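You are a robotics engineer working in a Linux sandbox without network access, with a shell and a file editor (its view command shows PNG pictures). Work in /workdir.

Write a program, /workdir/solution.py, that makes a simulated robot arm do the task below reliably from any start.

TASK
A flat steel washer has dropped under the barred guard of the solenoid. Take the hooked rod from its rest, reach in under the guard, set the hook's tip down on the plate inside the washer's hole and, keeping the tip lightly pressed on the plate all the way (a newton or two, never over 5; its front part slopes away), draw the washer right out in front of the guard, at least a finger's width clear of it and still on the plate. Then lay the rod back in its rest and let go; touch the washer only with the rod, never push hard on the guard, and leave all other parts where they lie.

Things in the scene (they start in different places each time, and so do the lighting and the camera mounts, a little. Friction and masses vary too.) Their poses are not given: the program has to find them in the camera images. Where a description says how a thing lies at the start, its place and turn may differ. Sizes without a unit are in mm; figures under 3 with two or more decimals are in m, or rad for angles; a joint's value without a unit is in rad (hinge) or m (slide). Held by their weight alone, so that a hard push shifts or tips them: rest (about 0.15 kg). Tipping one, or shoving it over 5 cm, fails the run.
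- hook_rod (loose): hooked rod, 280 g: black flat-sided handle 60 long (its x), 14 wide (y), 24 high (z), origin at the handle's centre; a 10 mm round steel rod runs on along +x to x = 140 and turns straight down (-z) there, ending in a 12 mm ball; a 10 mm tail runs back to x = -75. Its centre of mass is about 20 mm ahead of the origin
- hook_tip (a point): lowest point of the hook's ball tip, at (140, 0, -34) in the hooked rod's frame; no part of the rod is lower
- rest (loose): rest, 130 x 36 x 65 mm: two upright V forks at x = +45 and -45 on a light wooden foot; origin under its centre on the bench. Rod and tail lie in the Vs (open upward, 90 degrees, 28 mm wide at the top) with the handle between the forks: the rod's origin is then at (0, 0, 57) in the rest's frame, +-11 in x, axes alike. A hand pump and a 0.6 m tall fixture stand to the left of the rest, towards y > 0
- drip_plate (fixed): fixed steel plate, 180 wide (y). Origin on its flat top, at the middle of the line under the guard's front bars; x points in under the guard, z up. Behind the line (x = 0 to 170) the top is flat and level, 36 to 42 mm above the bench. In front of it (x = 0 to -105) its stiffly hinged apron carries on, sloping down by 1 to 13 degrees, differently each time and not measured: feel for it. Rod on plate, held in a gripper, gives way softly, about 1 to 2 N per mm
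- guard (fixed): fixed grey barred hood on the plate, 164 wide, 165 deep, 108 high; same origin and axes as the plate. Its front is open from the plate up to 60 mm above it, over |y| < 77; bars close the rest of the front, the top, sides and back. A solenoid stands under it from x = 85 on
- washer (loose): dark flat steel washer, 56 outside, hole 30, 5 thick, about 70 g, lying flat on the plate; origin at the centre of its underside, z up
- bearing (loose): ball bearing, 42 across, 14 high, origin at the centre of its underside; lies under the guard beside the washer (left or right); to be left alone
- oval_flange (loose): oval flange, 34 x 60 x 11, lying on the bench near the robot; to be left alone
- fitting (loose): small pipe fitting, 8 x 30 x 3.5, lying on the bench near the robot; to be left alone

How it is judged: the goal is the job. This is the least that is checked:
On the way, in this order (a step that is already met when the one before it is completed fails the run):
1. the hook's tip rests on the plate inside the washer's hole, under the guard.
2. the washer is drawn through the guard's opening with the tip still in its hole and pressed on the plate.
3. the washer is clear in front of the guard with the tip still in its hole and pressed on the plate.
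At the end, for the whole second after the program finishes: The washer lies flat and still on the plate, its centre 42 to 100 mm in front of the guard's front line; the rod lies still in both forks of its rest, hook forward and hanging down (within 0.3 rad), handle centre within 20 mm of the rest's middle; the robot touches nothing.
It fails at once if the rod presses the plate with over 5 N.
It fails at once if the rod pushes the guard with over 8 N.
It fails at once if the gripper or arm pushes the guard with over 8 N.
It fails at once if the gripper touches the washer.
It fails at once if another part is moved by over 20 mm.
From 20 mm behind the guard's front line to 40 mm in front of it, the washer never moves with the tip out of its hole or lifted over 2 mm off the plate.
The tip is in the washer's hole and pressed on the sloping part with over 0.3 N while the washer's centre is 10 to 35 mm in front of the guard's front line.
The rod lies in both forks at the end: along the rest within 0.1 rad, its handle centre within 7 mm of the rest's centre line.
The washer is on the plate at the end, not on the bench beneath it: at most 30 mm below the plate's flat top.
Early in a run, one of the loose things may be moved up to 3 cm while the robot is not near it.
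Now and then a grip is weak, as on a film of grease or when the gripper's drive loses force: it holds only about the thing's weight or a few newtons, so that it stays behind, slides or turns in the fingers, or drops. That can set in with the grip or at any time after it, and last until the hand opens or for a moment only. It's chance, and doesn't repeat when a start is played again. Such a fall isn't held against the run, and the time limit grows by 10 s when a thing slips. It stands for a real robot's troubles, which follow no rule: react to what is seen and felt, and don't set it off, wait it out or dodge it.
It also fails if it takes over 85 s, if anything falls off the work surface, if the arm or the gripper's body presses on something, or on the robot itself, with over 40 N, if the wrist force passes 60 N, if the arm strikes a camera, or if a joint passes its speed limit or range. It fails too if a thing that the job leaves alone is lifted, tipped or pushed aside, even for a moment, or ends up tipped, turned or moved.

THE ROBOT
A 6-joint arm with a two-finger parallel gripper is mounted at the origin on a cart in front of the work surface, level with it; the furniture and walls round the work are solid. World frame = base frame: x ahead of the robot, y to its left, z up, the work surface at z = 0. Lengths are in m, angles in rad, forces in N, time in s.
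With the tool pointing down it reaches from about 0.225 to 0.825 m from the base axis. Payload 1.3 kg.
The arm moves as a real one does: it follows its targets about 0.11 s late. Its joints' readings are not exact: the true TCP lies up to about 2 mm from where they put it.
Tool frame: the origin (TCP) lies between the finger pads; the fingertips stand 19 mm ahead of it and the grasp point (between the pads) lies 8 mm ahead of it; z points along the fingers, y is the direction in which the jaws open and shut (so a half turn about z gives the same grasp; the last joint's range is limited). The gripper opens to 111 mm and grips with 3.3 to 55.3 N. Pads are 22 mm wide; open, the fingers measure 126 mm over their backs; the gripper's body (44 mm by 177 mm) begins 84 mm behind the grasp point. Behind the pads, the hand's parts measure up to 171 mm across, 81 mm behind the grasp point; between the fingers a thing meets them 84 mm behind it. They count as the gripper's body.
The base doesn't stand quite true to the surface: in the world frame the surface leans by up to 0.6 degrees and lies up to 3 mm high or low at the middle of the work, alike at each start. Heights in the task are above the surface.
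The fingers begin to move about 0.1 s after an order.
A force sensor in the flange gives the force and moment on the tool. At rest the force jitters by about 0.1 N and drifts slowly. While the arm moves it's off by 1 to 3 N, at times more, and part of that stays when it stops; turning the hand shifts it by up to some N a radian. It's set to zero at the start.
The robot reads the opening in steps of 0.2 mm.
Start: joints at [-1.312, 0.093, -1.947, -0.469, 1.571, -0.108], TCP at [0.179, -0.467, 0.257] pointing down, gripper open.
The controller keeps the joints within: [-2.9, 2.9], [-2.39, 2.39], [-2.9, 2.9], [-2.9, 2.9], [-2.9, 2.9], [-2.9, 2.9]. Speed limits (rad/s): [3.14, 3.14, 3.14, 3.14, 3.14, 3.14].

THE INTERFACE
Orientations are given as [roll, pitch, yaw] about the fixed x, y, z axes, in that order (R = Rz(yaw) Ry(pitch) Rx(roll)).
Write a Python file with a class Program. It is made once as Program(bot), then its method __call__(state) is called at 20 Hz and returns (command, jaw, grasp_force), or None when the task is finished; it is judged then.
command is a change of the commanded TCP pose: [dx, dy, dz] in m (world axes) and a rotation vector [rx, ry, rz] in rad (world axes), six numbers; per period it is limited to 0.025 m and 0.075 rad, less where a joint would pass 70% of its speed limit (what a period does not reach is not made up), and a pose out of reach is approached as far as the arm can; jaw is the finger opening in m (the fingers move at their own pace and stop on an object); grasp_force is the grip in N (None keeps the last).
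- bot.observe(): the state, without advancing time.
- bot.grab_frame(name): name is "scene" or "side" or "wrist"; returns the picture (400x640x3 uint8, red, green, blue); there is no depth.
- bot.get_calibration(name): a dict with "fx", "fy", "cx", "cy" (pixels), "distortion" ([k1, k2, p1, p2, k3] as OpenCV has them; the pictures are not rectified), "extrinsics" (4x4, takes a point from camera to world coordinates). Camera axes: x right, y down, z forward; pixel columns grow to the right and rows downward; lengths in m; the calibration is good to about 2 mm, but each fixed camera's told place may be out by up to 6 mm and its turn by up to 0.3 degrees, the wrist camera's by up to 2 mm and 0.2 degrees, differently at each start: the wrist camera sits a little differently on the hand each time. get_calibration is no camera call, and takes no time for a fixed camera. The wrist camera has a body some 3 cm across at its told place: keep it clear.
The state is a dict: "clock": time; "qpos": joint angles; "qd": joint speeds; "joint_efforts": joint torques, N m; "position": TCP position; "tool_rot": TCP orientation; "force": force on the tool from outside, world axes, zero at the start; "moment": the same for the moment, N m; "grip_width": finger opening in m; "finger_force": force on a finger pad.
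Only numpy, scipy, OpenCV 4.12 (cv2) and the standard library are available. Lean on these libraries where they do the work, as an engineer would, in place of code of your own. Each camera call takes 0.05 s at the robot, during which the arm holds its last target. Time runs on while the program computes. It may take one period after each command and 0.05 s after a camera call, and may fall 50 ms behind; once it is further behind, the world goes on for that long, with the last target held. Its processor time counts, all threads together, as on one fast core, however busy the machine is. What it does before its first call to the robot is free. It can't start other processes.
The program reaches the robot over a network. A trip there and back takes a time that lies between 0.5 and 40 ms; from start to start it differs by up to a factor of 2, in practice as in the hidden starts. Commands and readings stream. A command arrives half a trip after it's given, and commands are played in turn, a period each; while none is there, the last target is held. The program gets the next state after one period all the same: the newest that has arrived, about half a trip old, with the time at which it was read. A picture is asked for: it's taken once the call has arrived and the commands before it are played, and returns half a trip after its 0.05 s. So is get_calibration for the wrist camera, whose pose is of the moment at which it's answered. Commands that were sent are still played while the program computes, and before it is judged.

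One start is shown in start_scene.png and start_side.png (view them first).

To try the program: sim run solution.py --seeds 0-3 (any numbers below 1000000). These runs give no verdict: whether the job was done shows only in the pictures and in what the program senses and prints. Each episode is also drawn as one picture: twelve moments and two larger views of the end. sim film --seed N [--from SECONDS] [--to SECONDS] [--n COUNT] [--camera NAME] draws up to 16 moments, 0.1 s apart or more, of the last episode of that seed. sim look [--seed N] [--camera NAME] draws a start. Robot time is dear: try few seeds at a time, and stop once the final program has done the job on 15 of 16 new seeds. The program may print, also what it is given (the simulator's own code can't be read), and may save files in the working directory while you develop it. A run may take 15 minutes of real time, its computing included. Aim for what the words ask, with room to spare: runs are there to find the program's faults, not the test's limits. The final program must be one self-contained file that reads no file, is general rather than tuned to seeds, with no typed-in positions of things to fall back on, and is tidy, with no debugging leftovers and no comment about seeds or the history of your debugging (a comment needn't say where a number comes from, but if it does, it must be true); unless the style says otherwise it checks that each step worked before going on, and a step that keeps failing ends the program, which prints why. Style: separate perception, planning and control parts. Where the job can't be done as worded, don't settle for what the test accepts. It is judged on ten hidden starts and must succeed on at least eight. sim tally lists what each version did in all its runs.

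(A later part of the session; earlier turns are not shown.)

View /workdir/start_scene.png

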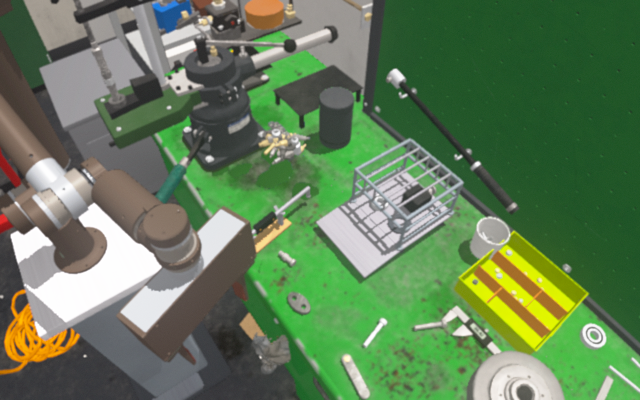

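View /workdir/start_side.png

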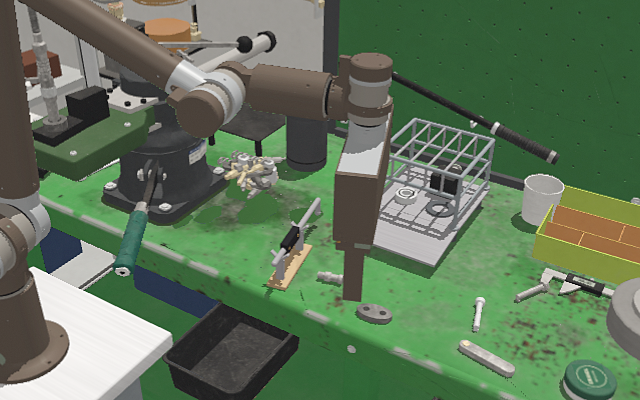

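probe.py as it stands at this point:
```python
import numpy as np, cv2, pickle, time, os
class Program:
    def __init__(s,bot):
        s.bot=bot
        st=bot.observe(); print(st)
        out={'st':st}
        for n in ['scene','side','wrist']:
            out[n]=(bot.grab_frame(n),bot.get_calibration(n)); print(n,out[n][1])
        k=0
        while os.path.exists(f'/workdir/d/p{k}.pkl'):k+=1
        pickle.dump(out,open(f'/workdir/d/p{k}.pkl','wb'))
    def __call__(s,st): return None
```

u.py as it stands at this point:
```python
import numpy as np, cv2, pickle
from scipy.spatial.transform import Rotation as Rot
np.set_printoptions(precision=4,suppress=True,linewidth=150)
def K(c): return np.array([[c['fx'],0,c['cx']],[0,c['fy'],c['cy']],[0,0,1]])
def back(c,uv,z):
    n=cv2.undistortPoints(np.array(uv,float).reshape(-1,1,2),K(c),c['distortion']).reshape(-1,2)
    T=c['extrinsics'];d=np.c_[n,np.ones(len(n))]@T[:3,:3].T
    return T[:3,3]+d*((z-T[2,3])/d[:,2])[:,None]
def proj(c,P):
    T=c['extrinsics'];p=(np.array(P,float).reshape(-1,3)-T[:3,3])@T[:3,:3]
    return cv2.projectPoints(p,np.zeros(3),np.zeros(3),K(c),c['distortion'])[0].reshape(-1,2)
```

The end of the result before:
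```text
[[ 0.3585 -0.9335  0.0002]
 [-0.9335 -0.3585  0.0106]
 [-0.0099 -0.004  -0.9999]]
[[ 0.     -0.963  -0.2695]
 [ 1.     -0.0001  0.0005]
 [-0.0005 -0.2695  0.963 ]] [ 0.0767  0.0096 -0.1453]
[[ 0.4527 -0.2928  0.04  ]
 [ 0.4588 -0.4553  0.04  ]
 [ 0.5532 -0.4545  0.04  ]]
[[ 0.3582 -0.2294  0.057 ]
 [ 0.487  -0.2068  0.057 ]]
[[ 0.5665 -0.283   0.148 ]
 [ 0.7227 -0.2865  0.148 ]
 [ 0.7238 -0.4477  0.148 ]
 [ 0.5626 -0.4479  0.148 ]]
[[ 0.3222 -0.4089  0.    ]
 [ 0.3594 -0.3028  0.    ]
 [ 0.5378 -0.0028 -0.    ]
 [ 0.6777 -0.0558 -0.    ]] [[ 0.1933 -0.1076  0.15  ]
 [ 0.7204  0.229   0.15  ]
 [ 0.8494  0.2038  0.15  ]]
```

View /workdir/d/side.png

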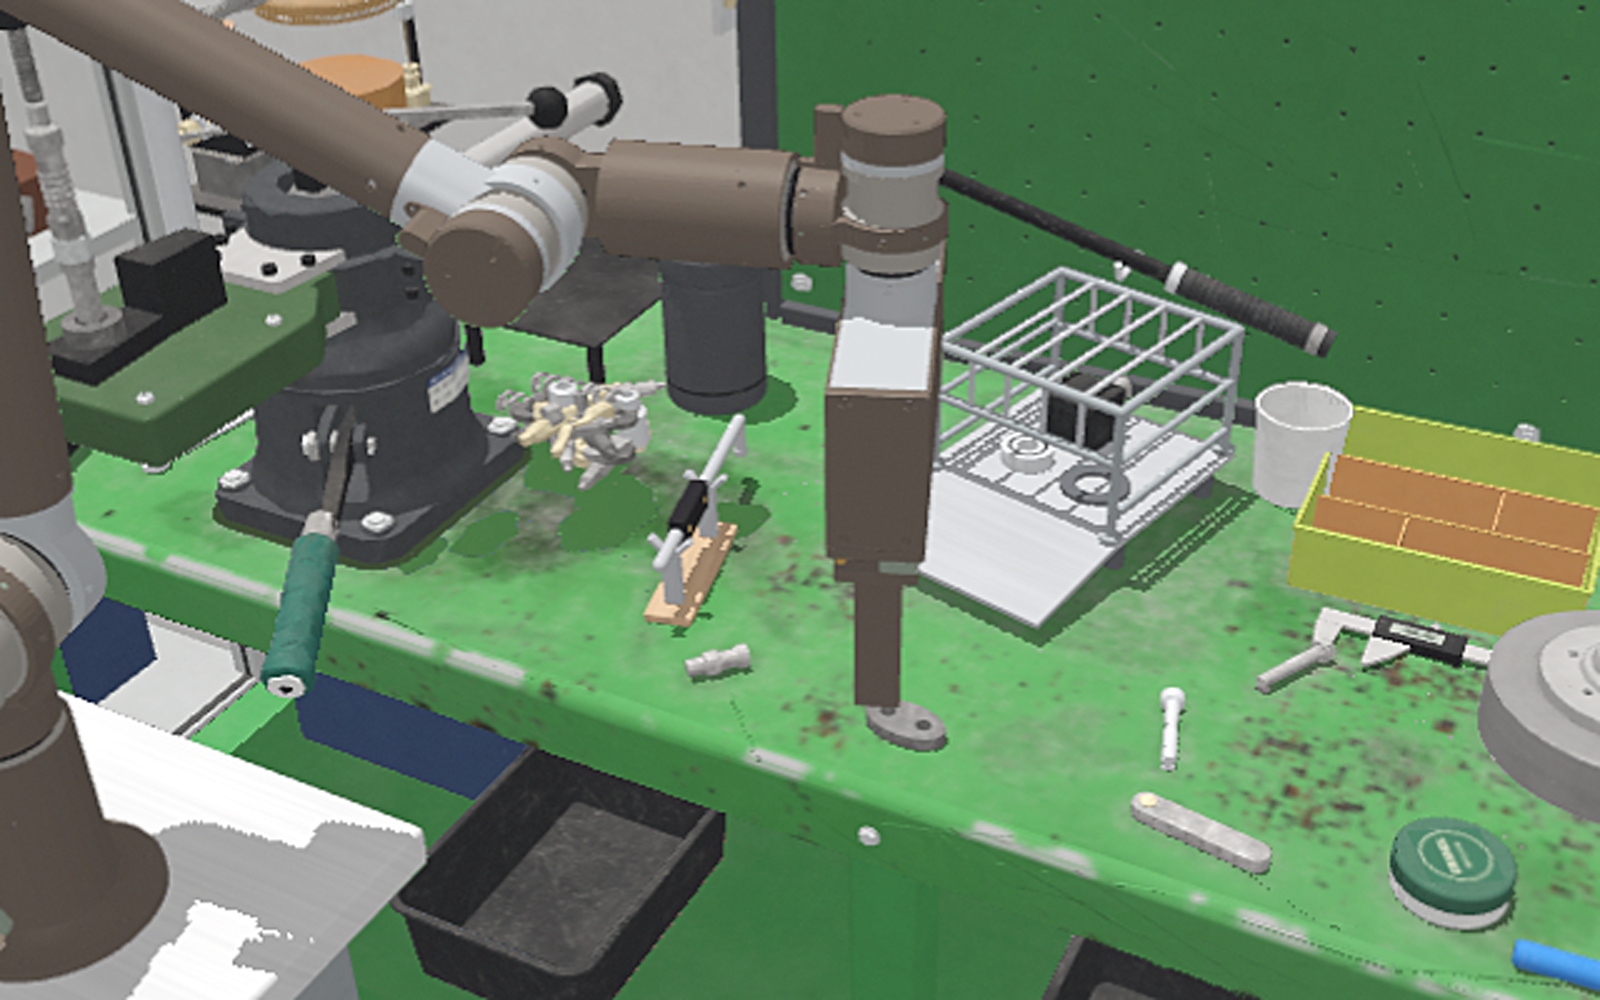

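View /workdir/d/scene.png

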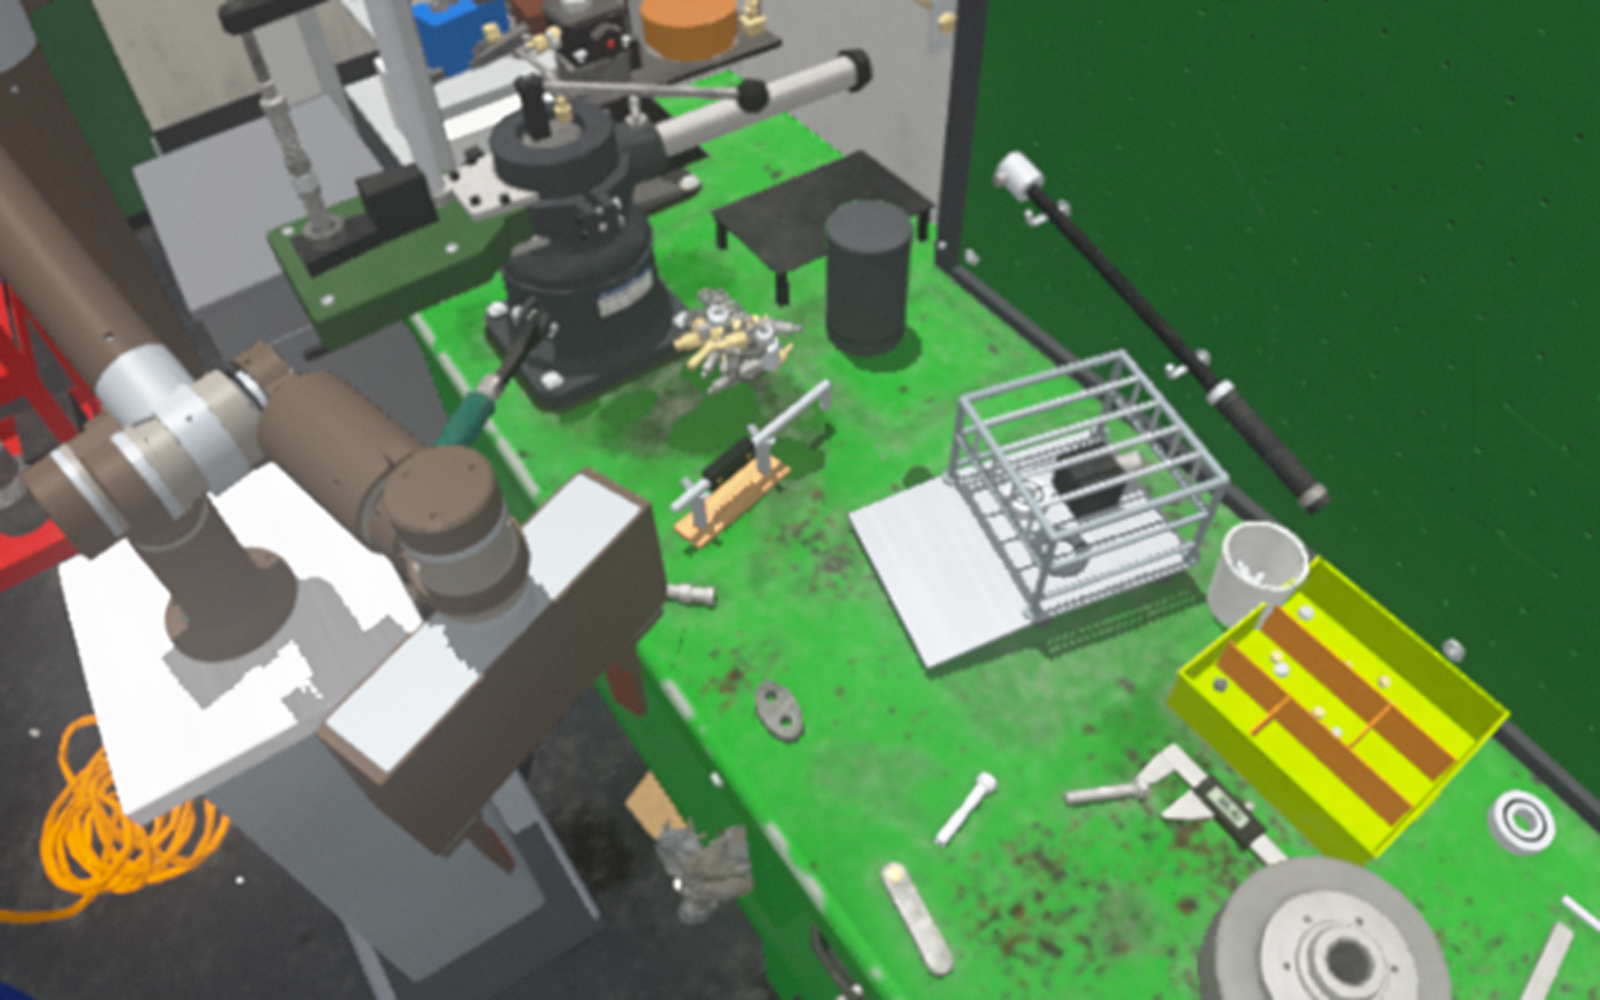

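```bash
cd /workdir; cat > probe.py <<'E'
import numpy as np, cv2, pickle, time, os
from scipy.spatial.transform import Rotation as Rot
def toolR(yaw,tilt): return (Rot.from_euler('z',yaw)*Rot.from_euler('y',-tilt)*Rot.from_euler('x',np.pi))
class Program:
    def __init__(s,bot):
        s.bot=bot; s.st=bot.observe(); s.log=[]; s.shots=[]
        s.p=s.st['position'].copy(); s.R=Rot.from_euler('xyz',s.st['tool_rot']); s.jaw=.111
        s.g=s.main()
    def shot(s,tag,names=('wrist',)):
        for n in names: s.shots.append((tag,n,s.bot.grab_frame(n),s.bot.get_calibration(n),s.bot.observe()))
    def move(s,p,R,T):
        n=int(T*20); p0=s.p.copy(); R0=s.R; rv=(R*R0.inv()).as_rotvec(); a0=0
        for i in range(1,n+1):
            t=i/n; a=t**3*(10-15*t+6*t*t)
            yield np.r_[(np.array(p)-p0)*(a-a0),rv*(a-a0)]; a0=a
        s.p=np.array(p,float); s.R=R
    def wait(s,T):
        for i in range(int(T*20)): yield np.zeros(6)
    def main(s):
        s.shot('start',('scene','side'))
        t=np.radians(32)
        yield from s.move([.37,-.25,.17],toolR(0,t),2.5); yield from s.wait(.5)
        s.shot('rest',('wrist','scene','side'))
        yield from s.move([.36,-.23,.17],toolR(0,0),1.5); yield from s.wait(.5)
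        s.shot('rest0')
        yield from s.move([.46,-.365,.2],toolR(0,t),1.5); yield from s.wait(.5)
        s.shot('guard')
        yield from s.move([.42,-.365,.11],toolR(0,t),1.5); yield from s.wait(.5)
        s.shot('guard2',('wrist','scene','side'))
        yield from s.move([.47,-.365,.11],toolR(0,np.radians(45)),1.5); yield from s.wait(.5)
        s.shot('guard3')
        for i in range(60): yield np.r_[-.0005,0,0,0,0,0]
        yield from s.wait(1)
        k=0
        while os.path.exists(f'/workdir/d/q{k}.pkl'):k+=1
        pickle.dump((s.shots,s.log),open(f'/workdir/d/q{k}.pkl','wb')); print('saved',k)
    def __call__(s,st):
        s.st=st; s.log.append(st)
        c=next(s.g,None)
        return None if c is None else (c,s.jaw,None)
E
time sim run probe.py --seeds 0-0; python3 -c "
from u import *
sh,log=pickle.load(open('d/q0.pkl','rb'))
im=[x[2][:,:,::-1] for x in sh if x[1]=='wrist' or (x[0]=='guard2' and x[1]=='side')]
cv2.imwrite('d/m.png',np.vstack([np.hstack(im[i:i+2]) for i in (0,2,4)]))
for s in log[::4]: print('%.2f'%s['clock'],s['position'],s['force'],s['moment'],s['tool_rot'])
"; python3 -c "import matplotlib"
```

View /workdir/d/m.png

```text
seed 0: ran (17.54 s)
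  peaks (forces smoothed over 0.04 s; joint_speed as a share of its limit): {'wrist_N': 0.94, 'joint_speed': 0.31}
  printed:
    saved 0
seed 0 drawn, picture: /workdir/pics/film_2_0.png
1 run
0.00 [ 0.1793 -0.4645  0.2558] [0. 0. 0.] [-0.0001 -0.0011  0.0006] [-3.1376  0.0099 -1.2041]
0.37 [ 0.1793 -0.4646  0.2559] [-0.1534 -0.2627 -0.1142] [-0.0208  0.009  -0.0012] [-3.1376  0.0095 -1.2041]
0.57 [ 0.18   -0.4671  0.2598] [-0.1844 -0.2171 -0.2518] [-0.0304  0.0043 -0.0105] [-3.1411 -0.0094 -1.1943]
0.77 [ 0.1862 -0.4582  0.2547] [-1.6697 -0.3515  0.744 ] [0.0114 0.0252 0.0026] [-3.1295 -0.0259 -1.1515]
0.97 [ 0.201 -0.442  0.248] [-2.0449 -0.7247 -0.9605] [0.0233 0.073  0.0066] [-3.1084 -0.0636 -1.0655]
1.17 [ 0.2216 -0.4191  0.239 ] [-1.7768 -0.227  -1.1067] [ 0.0473  0.1401 -0.003 ] [-3.0841 -0.1231 -0.9423]
1.37 [ 0.2472 -0.3907  0.2276] [-3.2604  1.4296 -1.6801] [ 0.0467  0.2396 -0.0055] [-3.0641 -0.2005 -0.7896]
1.57 [ 0.2753 -0.3592  0.2173] [-4.8476 -0.3954 -1.4122] [0.0604 0.3416 0.0094] [-3.0588 -0.2927 -0.6186]
1.77 [ 0.3037 -0.328   0.2061] [-5.1022  0.0722 -2.7945] [ 0.0187  0.4144 -0.0035] [-3.0694 -0.3826 -0.4429]
1.97 [ 0.3291 -0.2998  0.1948] [-4.6175 -2.5222 -2.8035] [-0.0172  0.4756 -0.0043] [-3.0917 -0.4577 -0.2793]
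2.17 [ 0.3498 -0.2765  0.1859] [-6.2635 -2.4774 -3.3994] [-0.0423  0.52   -0.0058] [-3.1195 -0.5141 -0.1417]
2.37 [ 0.3637 -0.2608  0.1799] [-6.6146 -3.1681 -3.7936] [-0.1136  0.5624 -0.0195] [ 3.1398 -0.5492 -0.0464]
2.57 [ 0.3697 -0.2534  0.1753] [-5.9192 -3.3852 -3.0831] [-0.0992  0.5574 -0.0175] [ 3.1323 -0.5659 -0.0038]
2.77 [ 0.3704 -0.252   0.1727] [-5.9056 -2.9376 -3.5494] [-0.1154  0.5555 -0.0132] [ 3.1345 -0.5685  0.0027]
2.97 [ 0.3705 -0.2517  0.1719] [-6.1011 -3.2184 -2.9405] [-0.1228  0.5641 -0.0001] [ 3.1365 -0.5683  0.0023]
3.17 [ 0.3705 -0.2517  0.1717] [-6.1462 -3.2461 -3.5223] [-0.1273  0.5592  0.0078] [ 3.1373 -0.5682  0.0019]
3.68 [ 0.3702 -0.2519  0.1717] [-6.002  -3.1412 -3.3882] [-0.1248  0.5693 -0.0086] [ 3.1375 -0.5684  0.0009]
3.88 [ 0.366  -0.2517  0.1669] [-5.9859 -3.2464 -3.2182] [-0.1059  0.5777 -0.0204] [-3.1349 -0.5363 -0.0118]
4.08 [ 0.3633 -0.2508  0.1666] [-6.159  -3.5252 -2.7101] [-0.1151  0.519  -0.002 ] [-3.1347 -0.4623 -0.0165]
4.28 [ 0.3611 -0.2465  0.1664] [-6.7342 -3.2792 -2.2814] [-0.1176  0.4461  0.023 ] [-3.1349 -0.3428 -0.0154]
4.48 [ 0.3587 -0.2414  0.1662] [-7.1075 -2.8281 -1.4905] [-0.1077  0.3699  0.043 ] [-3.1349 -0.2072 -0.0138]
4.68 [ 0.3568 -0.237   0.1661] [-7.5395 -4.0798 -0.2576] [-0.1271  0.297   0.036 ] [-3.1348 -0.0917 -0.0119]
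4.88 [ 0.3564 -0.233   0.166 ] [-7.2294 -3.5056 -0.1799] [-0.1135  0.263   0.0612] [-3.1347 -0.0234 -0.0072]
5.08 [ 0.3587 -0.2316  0.1691] [-7.417  -3.3418 -0.4128] [-0.1117  0.2616  0.0564] [-3.1406 -0.0077 -0.001 ]
5.28 [ 0.3598 -0.2316  0.1709] [-7.4676 -3.4541 -0.3826] [-0.1165  0.2618  0.0731] [ 3.1397 -0.0092  0.0005]
5.48 [ 0.36   -0.2319  0.1715] [-7.582  -3.2641 -0.3507] [-0.0952  0.2609  0.0601] [ 3.1382 -0.0098  0.0005]
5.82 [ 0.3601 -0.2321  0.1718] [-7.4288 -3.1437 -0.4105] [-0.1111  0.2769  0.0676] [ 3.1376 -0.01    0.0005]
6.02 [ 0.3666 -0.2355  0.1759] [-7.5898 -2.5113  0.0591] [-0.0758  0.2722  0.0645] [ 3.1403 -0.0445  0.0037]
6.22 [ 0.3778 -0.2558  0.1791] [-7.7921 -4.3445 -0.46  ] [-0.0841  0.3329  0.0498] [ 3.1317 -0.1087  0.0024]
6.42 [ 0.3994 -0.2848  0.1855] [-8.6263 -2.5849 -2.2505] [-0.0913  0.4177  0.0324] [ 3.1316 -0.2274  0.0022]
6.62 [ 0.4236 -0.3181  0.1928] [-7.1924 -2.7266 -2.273 ] [-0.1188  0.4846  0.0203] [ 3.1309 -0.3621  0.002 ]
6.82 [ 0.4439 -0.3466  0.1988] [-6.1491 -3.6086 -3.2004] [-0.1155  0.5239  0.0025] [ 3.1302 -0.4766  0.0015]
7.02 [ 0.4539 -0.3657  0.2021] [-6.1964 -3.3248 -3.1265] [-0.121   0.5535 -0.014 ] [ 3.1317 -0.5458 -0.0045]
7.22 [ 0.4589 -0.368   0.2021] [-6.2393 -2.8029 -3.444 ] [-0.0943  0.5634 -0.005 ] [ 3.1355 -0.5662 -0.0014]
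7.42 [ 0.4595 -0.3678  0.2019] [-6.283  -3.13   -3.5589] [-0.1007  0.5788 -0.0075] [ 3.1367 -0.5679 -0.0009]
7.62 [ 0.4596 -0.3678  0.2017] [-6.0148 -3.1276 -3.3361] [-0.1063  0.5712 -0.0189] [ 3.1373 -0.5681 -0.0011]
7.95 [ 0.4596 -0.3677  0.2016] [-5.9249 -2.9786 -3.4019] [-0.1197  0.563  -0.0059] [ 3.137  -0.5684 -0.0005]
8.15 [ 0.4606 -0.3686  0.2009] [-6.1028 -3.4758 -2.7233] [-0.1356  0.5386 -0.0121] [ 3.13   -0.5733  0.0061]
8.35 [ 0.4566 -0.365   0.1872] [-6.5411 -4.0915 -2.4568] [-0.1141  0.5735 -0.0199] [ 3.1336 -0.5708  0.01  ]
8.55 [ 0.4462 -0.3661  0.1668] [-6.0514 -3.466  -3.261 ] [-0.1076  0.5687 -0.0214] [ 3.1356 -0.5689  0.0051]
8.75 [ 0.4361 -0.3665  0.1447] [-5.3354 -2.9267 -3.1141] [-0.1051  0.5659  0.0022] [ 3.1362 -0.5685  0.0039]
8.95 [ 0.4276 -0.3666  0.1258] [-7.2449 -3.7969 -3.5065] [-0.1175  0.5717 -0.0094] [ 3.1368 -0.5683  0.0032]
9.15 [ 0.422  -0.3669  0.1148] [-5.8462 -3.1355 -3.1474] [-0.1124  0.5752 -0.0109] [ 3.1374 -0.5681  0.0012]
9.35 [ 0.4203 -0.3672  0.112 ] [-5.781  -3.1943 -3.0327] [-0.0959  0.5667 -0.0083] [ 3.1371 -0.5686  0.0006]
9.55 [ 0.4201 -0.3673  0.1119] [-5.8956 -3.1449 -2.9998] [-0.1049  0.5574 -0.021 ] [ 3.137  -0.5687  0.0005]
9.75 [ 0.4201 -0.3673  0.1118] [-6.0941 -3.4334 -3.0291] [-0.114   0.5597 -0.0121] [ 3.1372 -0.5686  0.0003]
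10.27 [ 0.42   -0.3672  0.1116] [-6.0572 -3.2802 -3.2104] [-0.1102  0.5463 -0.0157] [ 3.1377 -0.5685  0.0001]
10.47 [ 0.4216 -0.367   0.1113] [-5.7151 -2.7961 -3.1032] [-0.1145  0.5674 -0.0258] [ 3.1384 -0.5778 -0.0005]
10.67 [ 0.4264 -0.3668  0.11  ] [-5.6994 -3.5463 -2.8615] [-0.1063  0.6047 -0.0114] [-3.1406 -0.6056 -0.0061]
10.87 [ 0.4376 -0.3677  0.1107] [-6.5753 -3.5851 -3.7086] [-0.1031  0.625  -0.0244] [ 3.1404 -0.6556 -0.0052]
11.07 [ 0.4499 -0.3679  0.1106] [-5.4189 -3.1214 -4.3161] [-0.1092  0.6467 -0.0139] [ 3.1404 -0.7107 -0.0052]
11.27 [ 0.4603 -0.3679  0.1106] [-5.9357 -3.2023 -3.9412] [-0.1014  0.6753 -0.0417] [ 3.1405 -0.7575 -0.0053]
11.47 [ 0.4675 -0.3677  0.1112] [-5.4228 -3.3182 -4.9175] [-0.1048  0.6614 -0.0303] [ 3.1386 -0.7863 -0.0022]
11.67 [ 0.4698 -0.3673  0.1117] [-5.4275 -3.3582 -4.1025] [-0.0867  0.6667 -0.0296] [ 3.1376 -0.7947 -0.0003]
11.87 [ 0.4701 -0.3672  0.1118] [-5.3778 -3.3243 -4.1689] [-0.0942  0.6664 -0.0375] [ 3.1373 -0.7953  0.0004]
12.07 [ 0.4701 -0.3672  0.1118] [-4.9399 -3.388  -4.2955] [-0.0952  0.6745 -0.0204] [ 3.1373 -0.7953  0.0004]
12.40 [ 0.4701 -0.3671  0.1118] [-5.3613 -3.1076 -4.2599] [-0.1015  0.6734 -0.0438] [ 3.1376 -0.7958  0.0004]
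12.60 [ 0.47   -0.3666  0.112 ] [-4.6694 -2.9225 -3.9465] [-0.1073  0.6459 -0.0382] [ 3.1346 -0.7971  0.0061]
12.80 [ 0.4669 -0.3661  0.1101] [-4.9301 -2.7997 -4.115 ] [-0.0974  0.6721 -0.0207] [ 3.1397 -0.7942  0.0016]
13.00 [ 0.4635 -0.3666  0.1088] [-4.7621 -3.509  -4.462 ] [-0.1107  0.6727 -0.05  ] [-3.1398 -0.7921 -0.0035]
13.20 [ 0.4613 -0.3672  0.1106] [-4.934  -3.1053 -3.9738] [-0.092   0.6749 -0.0357] [ 3.1396 -0.7943 -0.0015]
13.40 [ 0.4593 -0.3673  0.1115] [-5.2366 -3.2199 -4.2793] [-0.1001  0.6607 -0.0318] [ 3.1379 -0.7951 -0.0003]
13.60 [ 0.4574 -0.3673  0.1117] [-5.1538 -3.2052 -4.3616] [-0.0991  0.6515 -0.0432] [ 3.1375 -0.7952  0.0001]
13.80 [ 0.4554 -0.3672  0.1117] [-5.0093 -3.466  -4.1245] [-0.084   0.6516 -0.0425] [ 3.1374 -0.7953  0.0001]
14.00 [ 0.4534 -0.3672  0.1118] [-5.0198 -2.831  -3.9413] [-0.0825  0.6587 -0.0392] [ 3.1374 -0.7953  0.0002]
14.20 [ 0.4514 -0.3672  0.1118] [-4.9148 -3.0126 -4.2089] [-0.0984  0.6701 -0.0277] [ 3.1374 -0.7953  0.0002]
14.40 [ 0.4494 -0.3672  0.1118] [-4.7342 -3.5089 -4.3371] [-0.1053  0.6704 -0.0436] [ 3.1373 -0.7952  0.0002]
14.60 [ 0.4474 -0.3672  0.1117] [-4.9239 -3.0961 -4.2044] [-0.1085  0.66   -0.0399] [ 3.1374 -0.7953  0.0002]
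14.80 [ 0.4454 -0.3672  0.1117] [-4.9314 -3.3065 -4.3013] [-0.094   0.6697 -0.0273] [ 3.1374 -0.7952  0.0002]
15.00 [ 0.4434 -0.3672  0.1117] [-5.0596 -3.2913 -4.4467] [-0.0966  0.6679 -0.0332] [ 3.1375 -0.7952  0.0001]
15.20 [ 0.4414 -0.3672  0.1117] [-5.1208 -3.4982 -4.0952] [-0.0977  0.6691 -0.0374] [ 3.1374 -0.7953  0.0002]
15.40 [ 0.4401 -0.3673  0.1118] [-4.992  -3.3363 -4.2418] [-0.1123  0.6695 -0.0425] [ 3.1374 -0.7953  0.0001]
15.60 [ 0.44   -0.3672  0.1117] [-5.0285 -3.6889 -4.1383] [-0.0939  0.6594 -0.0473] [ 3.1375 -0.7953  0.0002]
15.80 [ 0.44   -0.3672  0.1118] [-4.9923 -3.3344 -4.3603] [-0.0979  0.671  -0.046 ] [ 3.1374 -0.7953  0.0002]
16.00 [ 0.44   -0.3672  0.1117] [-4.8137 -3.3223 -4.2584] [-0.1002  0.6672 -0.0177] [ 3.1374 -0.7953  0.0002]
16.20 [ 0.44   -0.3672  0.1117] [-4.9251 -3.3711 -4.3715] [-0.0975  0.6529 -0.0347] [ 3.1375 -0.7953  0.0001]

real	0m31.586s
user	0m0.045s
sys	0m0.004s
Traceback (most recent call last):
  File "<string>", line 1, in <module>
    import matplotlib
ModuleNotFoundError: No module named 'matplotlib'
```

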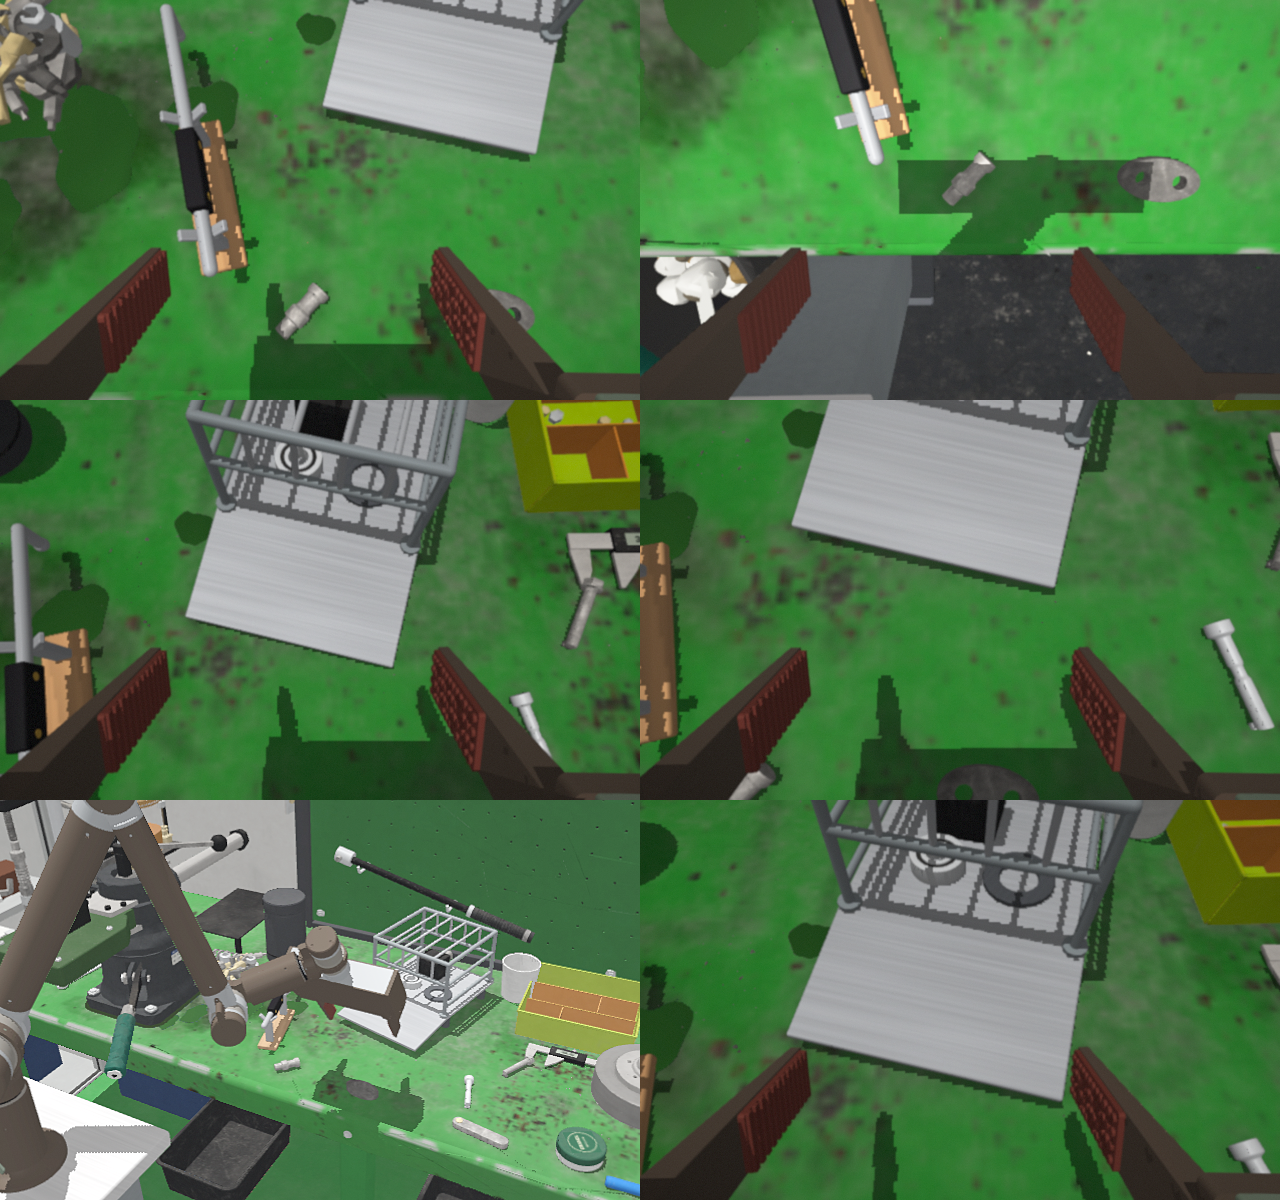

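```bash
cd /workdir; cat > fk.py <<'E'
from u import *
from scipy.optimize import least_squares
sh,log=pickle.load(open('d/q0.pkl','rb'))
Q=np.array([s['qpos'] for s in log]);P=np.array([s['position'] for s in log]);RR=Rot.from_euler('xyz',[s['tool_rot'] for s in log])
E=lambda a,v:Rot.from_euler(a,v)
import itertools
for s2,s5,s6,o6 in itertools.product([1,-1],[1,-1],[1,-1],[0,np.pi/2,np.pi,-np.pi/2]):
  for o5 in [0,np.pi/2,np.pi,-np.pi/2]:
   for o4 in [0,np.pi/2,np.pi,-np.pi/2]:
    R=E('z',Q[:,0])*E('y',s2*(Q[:,1]-Q[:,2]+Q[:,3])+o4)*E('z',s5*Q[:,4]+o5)*E('y',np.pi/2)*E('z',s6*Q[:,5]+o6)
    e=(R*RR.inv()).magnitude().max()
    if e<.02: print(s2,s5,s6,o4,o5,o6,e)
# linear fit
R1=E('z',Q[:,0]);R2=R1*E('y',Q[:,1]);R3=R1*E('y',Q[:,1]-Q[:,2]);R4=R1*E('y',Q[:,1]-Q[:,2]+Q[:,3])
cols=[np.tile([0,0,1.],(len(Q),1)),R1.apply([0,1,0]),R2.apply([0,0,1]),R3.apply([0,0,1]),R4.apply([0,0,1]),RR.apply([0,0,1])]
A=np.stack([c.ravel() for c in cols],1);x=np.linalg.lstsq(A,P.ravel(),rcond=None)[0];print(x,abs(A@x-P.ravel()).max())
for s in log[238:275]: print('%.2f'%s['clock'],s['position']*1000,s['qpos'],s['joint_efforts'])
d=pickle.load(open('d/p0.pkl','rb'))
def tri(a,b):
    A=np.zeros((3,3));B=np.zeros(3)
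    for c,uv in((d['scene'][1],a),(d['side'][1],b)):
        o=c['extrinsics'][:3,3];v=back(c,[uv],0)[0]-o;v/=np.linalg.norm(v);M=np.eye(3)-np.outer(v,v);A+=M;B+=M@o
    return np.linalg.solve(A,B)
print(tri((196,155),(128,210)),tri((221,152),(151,209)),tri((290,136),(233,170)))
c=d['side'][1]
for z in(.1,.15,.2):print(back(c,[(114,274)],z))
E
python3 fk.py
```

View /workdir/pics/film_2_0.png

```text
1 1 1 0 -1.5707963267948966 3.141592653589793 8.98201100392487e-16
1 -1 1 3.141592653589793 -1.5707963267948966 0 1.1591057190478153e-15
[0.206  0.0537 0.4106 0.3373 0.1582 0.2048] 6.661338147750939e-16
13.10 [ 462.4174 -366.9241  109.825 ] [-0.9698  0.7527 -2.1995 -1.9048  2.198  -0.7941] [ -1.6818 -21.7918   1.4493  -3.1315   0.5336  -0.1145]
13.15 [ 461.8597 -367.0663  110.2429] [-0.9709  0.7515 -2.2007 -1.905   2.1983 -0.7951] [ -1.6724 -21.7977   1.4322  -3.1302   0.5519  -0.1259]
13.20 [ 461.3244 -367.1682  110.6323] [-0.9719  0.7503 -2.202  -1.9051  2.1987 -0.796 ] [ -1.676  -21.7802   1.4455  -3.1452   0.5347  -0.1216]
13.25 [ 460.8132 -367.226   110.9158] [-0.9728  0.7493 -2.2032 -1.9053  2.1992 -0.7969] [ -1.6901 -21.7555   1.4439  -3.1267   0.5371  -0.1228]
13.30 [ 460.326  -367.2553  111.1717] [-0.9737  0.7484 -2.2044 -1.9054  2.1996 -0.7979] [ -1.6888 -21.7379   1.4522  -3.1252   0.5349  -0.1257]
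13.35 [ 459.8143 -367.2714  111.3259] [-0.9746  0.7477 -2.2056 -1.9056  2.2    -0.7988] [ -1.6956 -21.7354   1.4392  -3.1308   0.5546  -0.1333]
13.40 [ 459.3374 -367.2943  111.4969] [-0.9754  0.7469 -2.2067 -1.9058  2.2004 -0.7997] [ -1.6842 -21.729    1.4415  -3.1383   0.5489  -0.1159]
13.45 [ 458.8306 -367.2894  111.5644] [-0.9763  0.7464 -2.208  -1.9059  2.2009 -0.8007] [ -1.6907 -21.7242   1.4354  -3.1474   0.5371  -0.1219]
13.50 [ 458.3585 -367.2806  111.6388] [-0.9771  0.7458 -2.2091 -1.9061  2.2013 -0.8016] [ -1.699  -21.7164   1.432   -3.1498   0.5473  -0.1276]
13.55 [ 457.8781 -367.2764  111.6928] [-0.978   0.7453 -2.2102 -1.9063  2.2018 -0.8025] [ -1.7024 -21.7084   1.4299  -3.1381   0.5399  -0.1262]
13.60 [ 457.3739 -367.2566  111.7072] [-0.9788  0.7448 -2.2114 -1.9064  2.2022 -0.8035] [ -1.6981 -21.6854   1.4204  -3.1385   0.5543  -0.1231]
13.65 [ 456.8739 -367.2556  111.726 ] [-0.9797  0.7443 -2.2126 -1.9066  2.2026 -0.8044] [ -1.6981 -21.6648   1.42    -3.1418   0.551   -0.1152]
13.70 [ 456.3845 -367.2449  111.7246] [-0.9805  0.7439 -2.2138 -1.9068  2.203  -0.8053] [ -1.682  -21.6583   1.4146  -3.1443   0.546   -0.1257]
13.75 [ 455.8914 -367.241   111.7542] [-0.9814  0.7434 -2.2149 -1.9069  2.2035 -0.8063] [ -1.7032 -21.6667   1.4188  -3.1366   0.5402  -0.1161]
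13.80 [ 455.3861 -367.2493  111.7282] [-0.9823  0.743  -2.216  -1.9071  2.2039 -0.8072] [ -1.6865 -21.6427   1.4119  -3.1367   0.5403  -0.112 ]
13.85 [ 454.9047 -367.2181  111.7508] [-0.9831  0.7425 -2.2172 -1.9073  2.2043 -0.8082] [ -1.6962 -21.646    1.4001  -3.1403   0.5426  -0.1336]
13.90 [ 454.4138 -367.2302  111.7477] [-0.984   0.7421 -2.2183 -1.9074  2.2048 -0.8091] [ -1.7065 -21.6093   1.3976  -3.1339   0.5482  -0.1116]
13.95 [ 453.9034 -367.2333  111.7443] [-0.9849  0.7417 -2.2195 -1.9076  2.2052 -0.81  ] [ -1.7084 -21.6109   1.3926  -3.1439   0.558   -0.1098]
14.00 [ 453.3922 -367.2357  111.751 ] [-0.9857  0.7412 -2.2206 -1.9077  2.2056 -0.811 ] [ -1.6889 -21.5917   1.3923  -3.1387   0.5451  -0.1122]
14.05 [ 452.9064 -367.2185  111.7498] [-0.9866  0.7408 -2.2218 -1.9079  2.2061 -0.8119] [ -1.7023 -21.5854   1.3916  -3.1531   0.5425  -0.125 ]
14.10 [ 452.4044 -367.224   111.7398] [-0.9875  0.7404 -2.2229 -1.908   2.2065 -0.8129] [ -1.6914 -21.5832   1.3905  -3.1496   0.5472  -0.1298]
14.15 [ 451.8962 -367.2385  111.7434] [-0.9884  0.74   -2.2241 -1.9082  2.2069 -0.8139] [ -1.6939 -21.5501   1.3741  -3.1397   0.542   -0.1125]
14.20 [ 451.4095 -367.2271  111.7604] [-0.9892  0.7395 -2.2252 -1.9083  2.2074 -0.8148] [ -1.7058 -21.5467   1.3801  -3.1495   0.558   -0.1291]
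14.25 [ 450.8989 -367.2166  111.7317] [-0.9901  0.7391 -2.2264 -1.9084  2.2078 -0.8158] [ -1.6955 -21.5256   1.379   -3.1599   0.5429  -0.1219]
14.30 [ 450.4042 -367.2261  111.7438] [-0.991   0.7387 -2.2275 -1.9086  2.2082 -0.8167] [ -1.6914 -21.5198   1.3648  -3.1521   0.5491  -0.1256]
14.35 [ 449.9034 -367.2503  111.7453] [-0.9919  0.7382 -2.2286 -1.9087  2.2087 -0.8177] [ -1.6965 -21.5109   1.3601  -3.1527   0.5509  -0.1174]
14.40 [ 449.4004 -367.2354  111.7507] [-0.9928  0.7378 -2.2298 -1.9088  2.2091 -0.8187] [ -1.6931 -21.5078   1.3571  -3.1525   0.5557  -0.1247]
14.45 [ 448.9002 -367.2281  111.7394] [-0.9937  0.7373 -2.2309 -1.9089  2.2095 -0.8196] [ -1.702  -21.477    1.3598  -3.1515   0.5445  -0.1256]
14.50 [ 448.4004 -367.2343  111.7437] [-0.9946  0.7369 -2.232  -1.9091  2.2099 -0.8206] [ -1.6831 -21.4731   1.3405  -3.1363   0.5533  -0.1234]
14.55 [ 447.9081 -367.2299  111.7636] [-0.9954  0.7364 -2.2332 -1.9092  2.2104 -0.8215] [ -1.6983 -21.4625   1.3464  -3.1407   0.5526  -0.1255]
14.60 [ 447.4    -367.2367  111.7497] [-0.9963  0.736  -2.2343 -1.9093  2.2108 -0.8225] [ -1.6886 -21.4436   1.3469  -3.1407   0.5548  -0.1238]
14.65 [ 446.9051 -367.2252  111.7398] [-0.9972  0.7356 -2.2354 -1.9094  2.2113 -0.8234] [ -1.7007 -21.4401   1.3448  -3.1461   0.5606  -0.1294]
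14.70 [ 446.3995 -367.2422  111.7654] [-0.9981  0.7351 -2.2365 -1.9095  2.2117 -0.8244] [ -1.687  -21.4136   1.3375  -3.1356   0.5497  -0.1216]
14.75 [ 445.8993 -367.2154  111.7335] [-0.999   0.7347 -2.2377 -1.9097  2.2121 -0.8254] [ -1.7027 -21.4005   1.3253  -3.152    0.5546  -0.1178]
14.80 [ 445.3955 -367.2393  111.7387] [-0.9999  0.7343 -2.2388 -1.9098  2.2125 -0.8264] [ -1.691  -21.4084   1.319   -3.1419   0.5599  -0.1132]
14.85 [ 444.9105 -367.2346  111.7514] [-1.0008  0.7339 -2.2399 -1.9099  2.213  -0.8274] [ -1.683  -21.3819   1.3149  -3.1511   0.546   -0.1268]
14.90 [ 444.4103 -367.2133  111.7339] [-1.0017  0.7334 -2.2411 -1.91    2.2135 -0.8283] [ -1.7055 -21.383    1.3167  -3.1411   0.5585  -0.1219]
[0.3169 0.0556 0.063 ] [0.3869 0.068  0.0209] [ 0.5656 -0.004   0.0322]
[[ 0.1264 -0.0868  0.1   ]]
[[ 0.0816 -0.1373  0.15  ]]
[[ 0.0368 -0.1878  0.2   ]]
```

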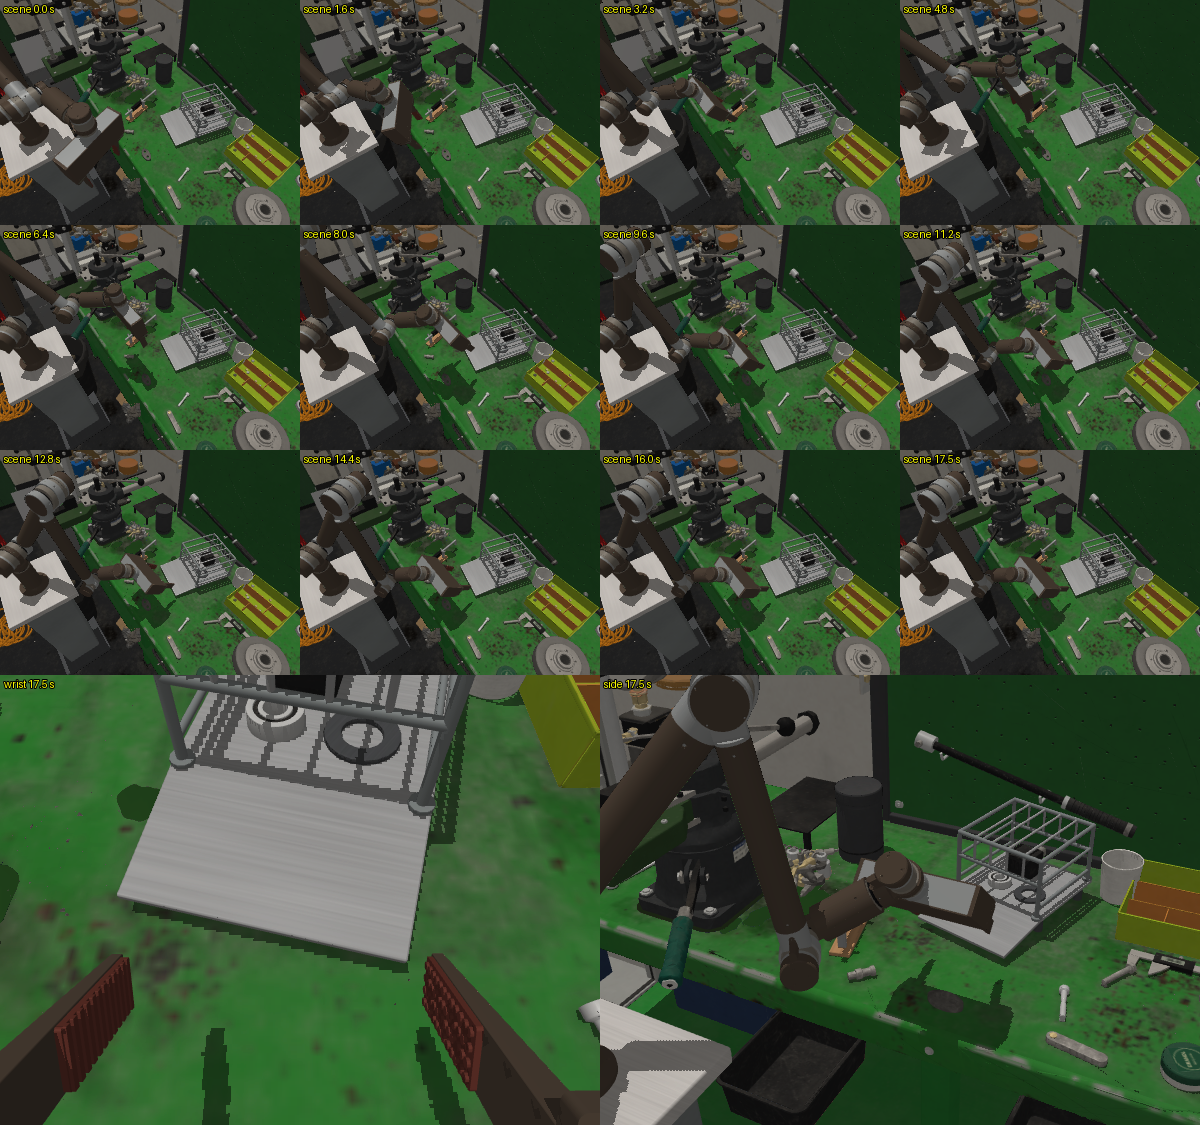

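```bash
cd /workdir; cat >> u.py <<'E'
E_=lambda a,v:Rot.from_euler(a,v)
def fk(q,parts=False):
    R1=E_('z',q[0]);R2=R1*E_('y',q[1]);R3=R1*E_('y',q[1]-q[2]);R4=R1*E_('y',q[1]-q[2]+q[3])
    R=R4*E_('z',q[4]-np.pi/2)*E_('y',np.pi/2)*E_('z',q[5]+np.pi)
    z=[0,0,1.]
    w1=np.array([0,0,.206])+.0537*R1.apply([0,1,0])+.4106*R2.apply(z)+.3373*R3.apply(z)
    w=w1+.1582*R4.apply(z)
    return (w1,w) if parts else (w+.2048*R.apply(z),R)
def ik(p,R,q0):
    from scipy.optimize import least_squares
    def f(q):
        a,b=fk(q);return np.r_[a-p,(b*R.inv()).as_rotvec()*.3]
    return least_squares(f,q0,xtol=1e-12).x
def toolR(yaw,tilt): return (Rot.from_euler('z',yaw)*Rot.from_euler('y',-tilt)*Rot.from_euler('x',np.pi))
E
python3 -c "
from u import *
sh,log=pickle.load(open('d/q0.pkl','rb'))
q0=log[222]['qpos']
for s in log[218:246]: print('%.2f'%s['clock'],s['position']*1000,(s['qpos']-q0)*1000,s['joint_efforts'])
for p,y,t in [((.39,-.22,.064),.17,32),((.37,-.16,.064),.3,32),((.37,-.16,.064),-.2,32),((.37,-.16,.064),.3,25),((.48,-.37,.08),-.2,32),((.35,-.35,.07),-.2,32)]:
  q=ik(np.array(p),toolR(y,np.radians(t)),q0);print(p,q,fk(q,True))
"
```

```text
11.97 [ 470.0642 -367.1961  111.7937] [-0.0167 -0.065  -0.035   0.0215  0.051  -0.0364] [ 1.623  -8.2487  5.9117 -3.125   0.5335  0.1236]
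12.02 [ 470.0661 -367.1689  111.7792] [ 0.0165 -0.059  -0.0756  0.0132  0.0402  0.0065] [ 1.6225 -8.2593  5.9144 -3.1094  0.5258  0.1394]
12.07 [ 470.0805 -367.1686  111.7826] [ 0.0325 -0.0504 -0.0409  0.029   0.0573 -0.0039] [ 1.6274 -8.2533  5.9134 -3.0975  0.5361  0.1228]
12.25 [ 470.077  -367.1821  111.7733] [ 0.018  -0.0218 -0.0218  0.0154  0.0432 -0.0179] [ 1.6348 -8.2611  5.9104 -3.0659  0.5307  0.1094]
12.30 [ 470.0703 -367.203   111.7662] [0. 0. 0. 0. 0. 0.] [ 1.266  -8.5445  5.6099 -3.0712  0.5451  0.0944]
12.35 [ 470.0953 -367.1543  111.7771] [ 0.0096  0.0004 -0.0119  0.0535  0.2577 -0.0042] [ 0.5723 -9.1205  4.9583 -3.1246  0.5329  0.0197]
12.40 [ 470.1403 -367.107   111.8348] [ 0.0121 -0.      0.0045 -0.0106  0.6339 -0.0299] [-0.1376 -9.7664  4.1636 -3.2061  0.5342 -0.1122]
12.45 [ 470.1657 -367.0256  111.8574] [ 0.0235 -0.0184 -0.0666  0.012   1.0004 -0.8782] [ -0.8603 -10.4752   3.2325  -3.3281   0.5321  -0.1142]
12.50 [ 470.2483 -366.9874  112.0448] [ 0.0324 -0.0305 -0.0308 -0.5231  1.5072 -1.9691] [ -1.6528 -11.2837   2.1825  -3.1364   0.5375  -0.1234]
12.55 [ 470.3227 -366.941   112.191 ] [ 0.0317 -0.0335  0.0054 -0.8836  2.0361 -3.067 ] [ -1.7882 -12.1558   0.9969  -3.1125   0.5289  -0.1328]
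12.60 [ 470.0249 -366.6466  112.0103] [-0.2239 -0.1038 -1.1575 -1.2047  2.4682 -4.0837] [ -1.7971 -13.1277   1.4788  -3.0867   0.5277  -0.1269]
12.65 [ 469.3562 -366.299   111.4029] [-0.8956  0.006  -3.0879 -1.158   2.6848 -5.083 ] [ -1.7985 -14.1856   1.5183  -3.1721   0.5498  -0.1123]
12.70 [ 468.6221 -366.0172  110.9136] [-1.821  -0.023  -5.0891 -1.2269  3.214  -6.118 ] [ -1.791  -15.3648   1.5232  -3.2617   0.5262  -0.1236]
12.75 [ 467.7761 -365.9823  110.4769] [-3.0977 -0.0006 -6.9582 -1.587   3.5325 -7.124 ] [ -1.8048 -16.6232   1.5289  -3.1342   0.5296  -0.1135]
12.80 [ 466.8657 -366.0795  110.1208] [-4.6399 -0.0678 -8.7594 -1.9292  3.9749 -8.0535] [ -1.7378 -17.9968   1.4892  -3.1276   0.5303  -0.1193]
12.85 [ 465.9509 -366.247   109.7239] [ -6.2461  -0.0644 -10.4065  -2.0887   4.362   -8.9825] [ -1.6428 -19.4509   1.4703  -3.1345   0.5438  -0.1198]
12.90 [ 465.0795 -366.4021  109.3451] [ -7.7924  -0.0361 -11.9769  -2.2699   4.792   -9.9535] [ -1.6756 -21.0365   1.4824  -3.1488   0.5512  -0.1168]
12.95 [ 464.3    -366.5224  109.0565] [ -9.1846  -0.0761 -13.4379  -2.5205   5.2628 -10.8953] [ -1.6795 -22.7153   1.4582  -3.1361   0.539   -0.1238]
13.00 [ 463.5203 -366.6227  108.7766] [-10.4662  -0.3788 -14.9273  -2.3183   5.4172 -11.7769] [ -1.6699 -22.39     1.5632  -3.2172   0.5558  -0.1266]
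13.05 [ 462.9427 -366.7726  109.2272] [-11.6767  -1.5748 -16.1974  -2.5834   6.1566 -12.8259] [ -1.6596 -21.8758   1.4448  -3.3166   0.5309  -0.1357]
13.10 [ 462.4174 -366.9241  109.825 ] [-12.765   -2.9272 -17.4494  -3.1729   6.7307 -13.7121] [ -1.6818 -21.7918   1.4493  -3.1315   0.5336  -0.1145]
13.15 [ 461.8597 -367.0663  110.2429] [-13.8273  -4.1411 -18.693   -3.3958   7.0838 -14.6442] [ -1.6724 -21.7977   1.4322  -3.1302   0.5519  -0.1259]
13.20 [ 461.3244 -367.1682  110.6323] [-14.8369  -5.3274 -19.9311  -3.5237   7.5029 -15.5699] [ -1.676  -21.7802   1.4455  -3.1452   0.5347  -0.1216]
13.25 [ 460.8132 -367.226   110.9158] [-15.7657  -6.3058 -21.1444  -3.6759   7.9138 -16.5158] [ -1.6901 -21.7555   1.4439  -3.1267   0.5371  -0.1228]
13.30 [ 460.326  -367.2553  111.1717] [-16.6402  -7.2074 -22.3412  -3.8653   8.3531 -17.443 ] [ -1.6888 -21.7379   1.4522  -3.1252   0.5349  -0.1257]
13.35 [ 459.8143 -367.2714  111.3259] [-17.5267  -7.9611 -23.571   -4.0322   8.7531 -18.3706] [ -1.6956 -21.7354   1.4392  -3.1308   0.5546  -0.1333]
13.40 [ 459.3374 -367.2943  111.4969] [-18.3853  -8.6912 -24.7095  -4.194    9.2047 -19.2895] [ -1.6842 -21.729    1.4415  -3.1383   0.5489  -0.1159]
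13.45 [ 458.8306 -367.2894  111.5644] [-19.2614  -9.2844 -25.9168  -4.3228   9.6579 -20.2358] [ -1.6907 -21.7242   1.4354  -3.1474   0.5371  -0.1219]
(0.39, -0.22, 0.064) [-0.8456  0.6912 -2.5868 -2.0255  2.0379 -0.9392] (array([ 0.1834, -0.1259,  0.1882]), array([ 0.283 , -0.2384,  0.2377]))
(0.37, -0.16, 0.064) [-0.7891  0.7114 -2.7191 -2.1415  2.0597 -1.0184] (array([ 0.1593, -0.0842,  0.1937]), array([ 0.2663, -0.1921,  0.2377]))
(0.37, -0.16, 0.064) [-0.6649  0.9421 -2.753  -2.6337  1.8107 -0.4021] (array([ 0.1549, -0.0532,  0.1605]), array([ 0.2636, -0.1384,  0.2377]))
(0.37, -0.16, 0.064) [-0.7311  0.5904 -2.6839 -1.9387  1.9418 -0.9868] (array([ 0.1728, -0.0829,  0.2127]), array([ 0.2873, -0.1856,  0.2496]))
(0.48, -0.37, 0.08) [-0.8558  0.7414 -2.1331 -1.7636  1.8999 -0.5781] (array([ 0.2807, -0.2414,  0.1835]), array([ 0.3736, -0.3484,  0.2537]))
(0.35, -0.35, 0.07) [-1.0643  0.6945 -2.4589 -1.968   1.9857 -0.7822] (array([ 0.1725, -0.2003,  0.1842]), array([ 0.2436, -0.3284,  0.2437]))
```

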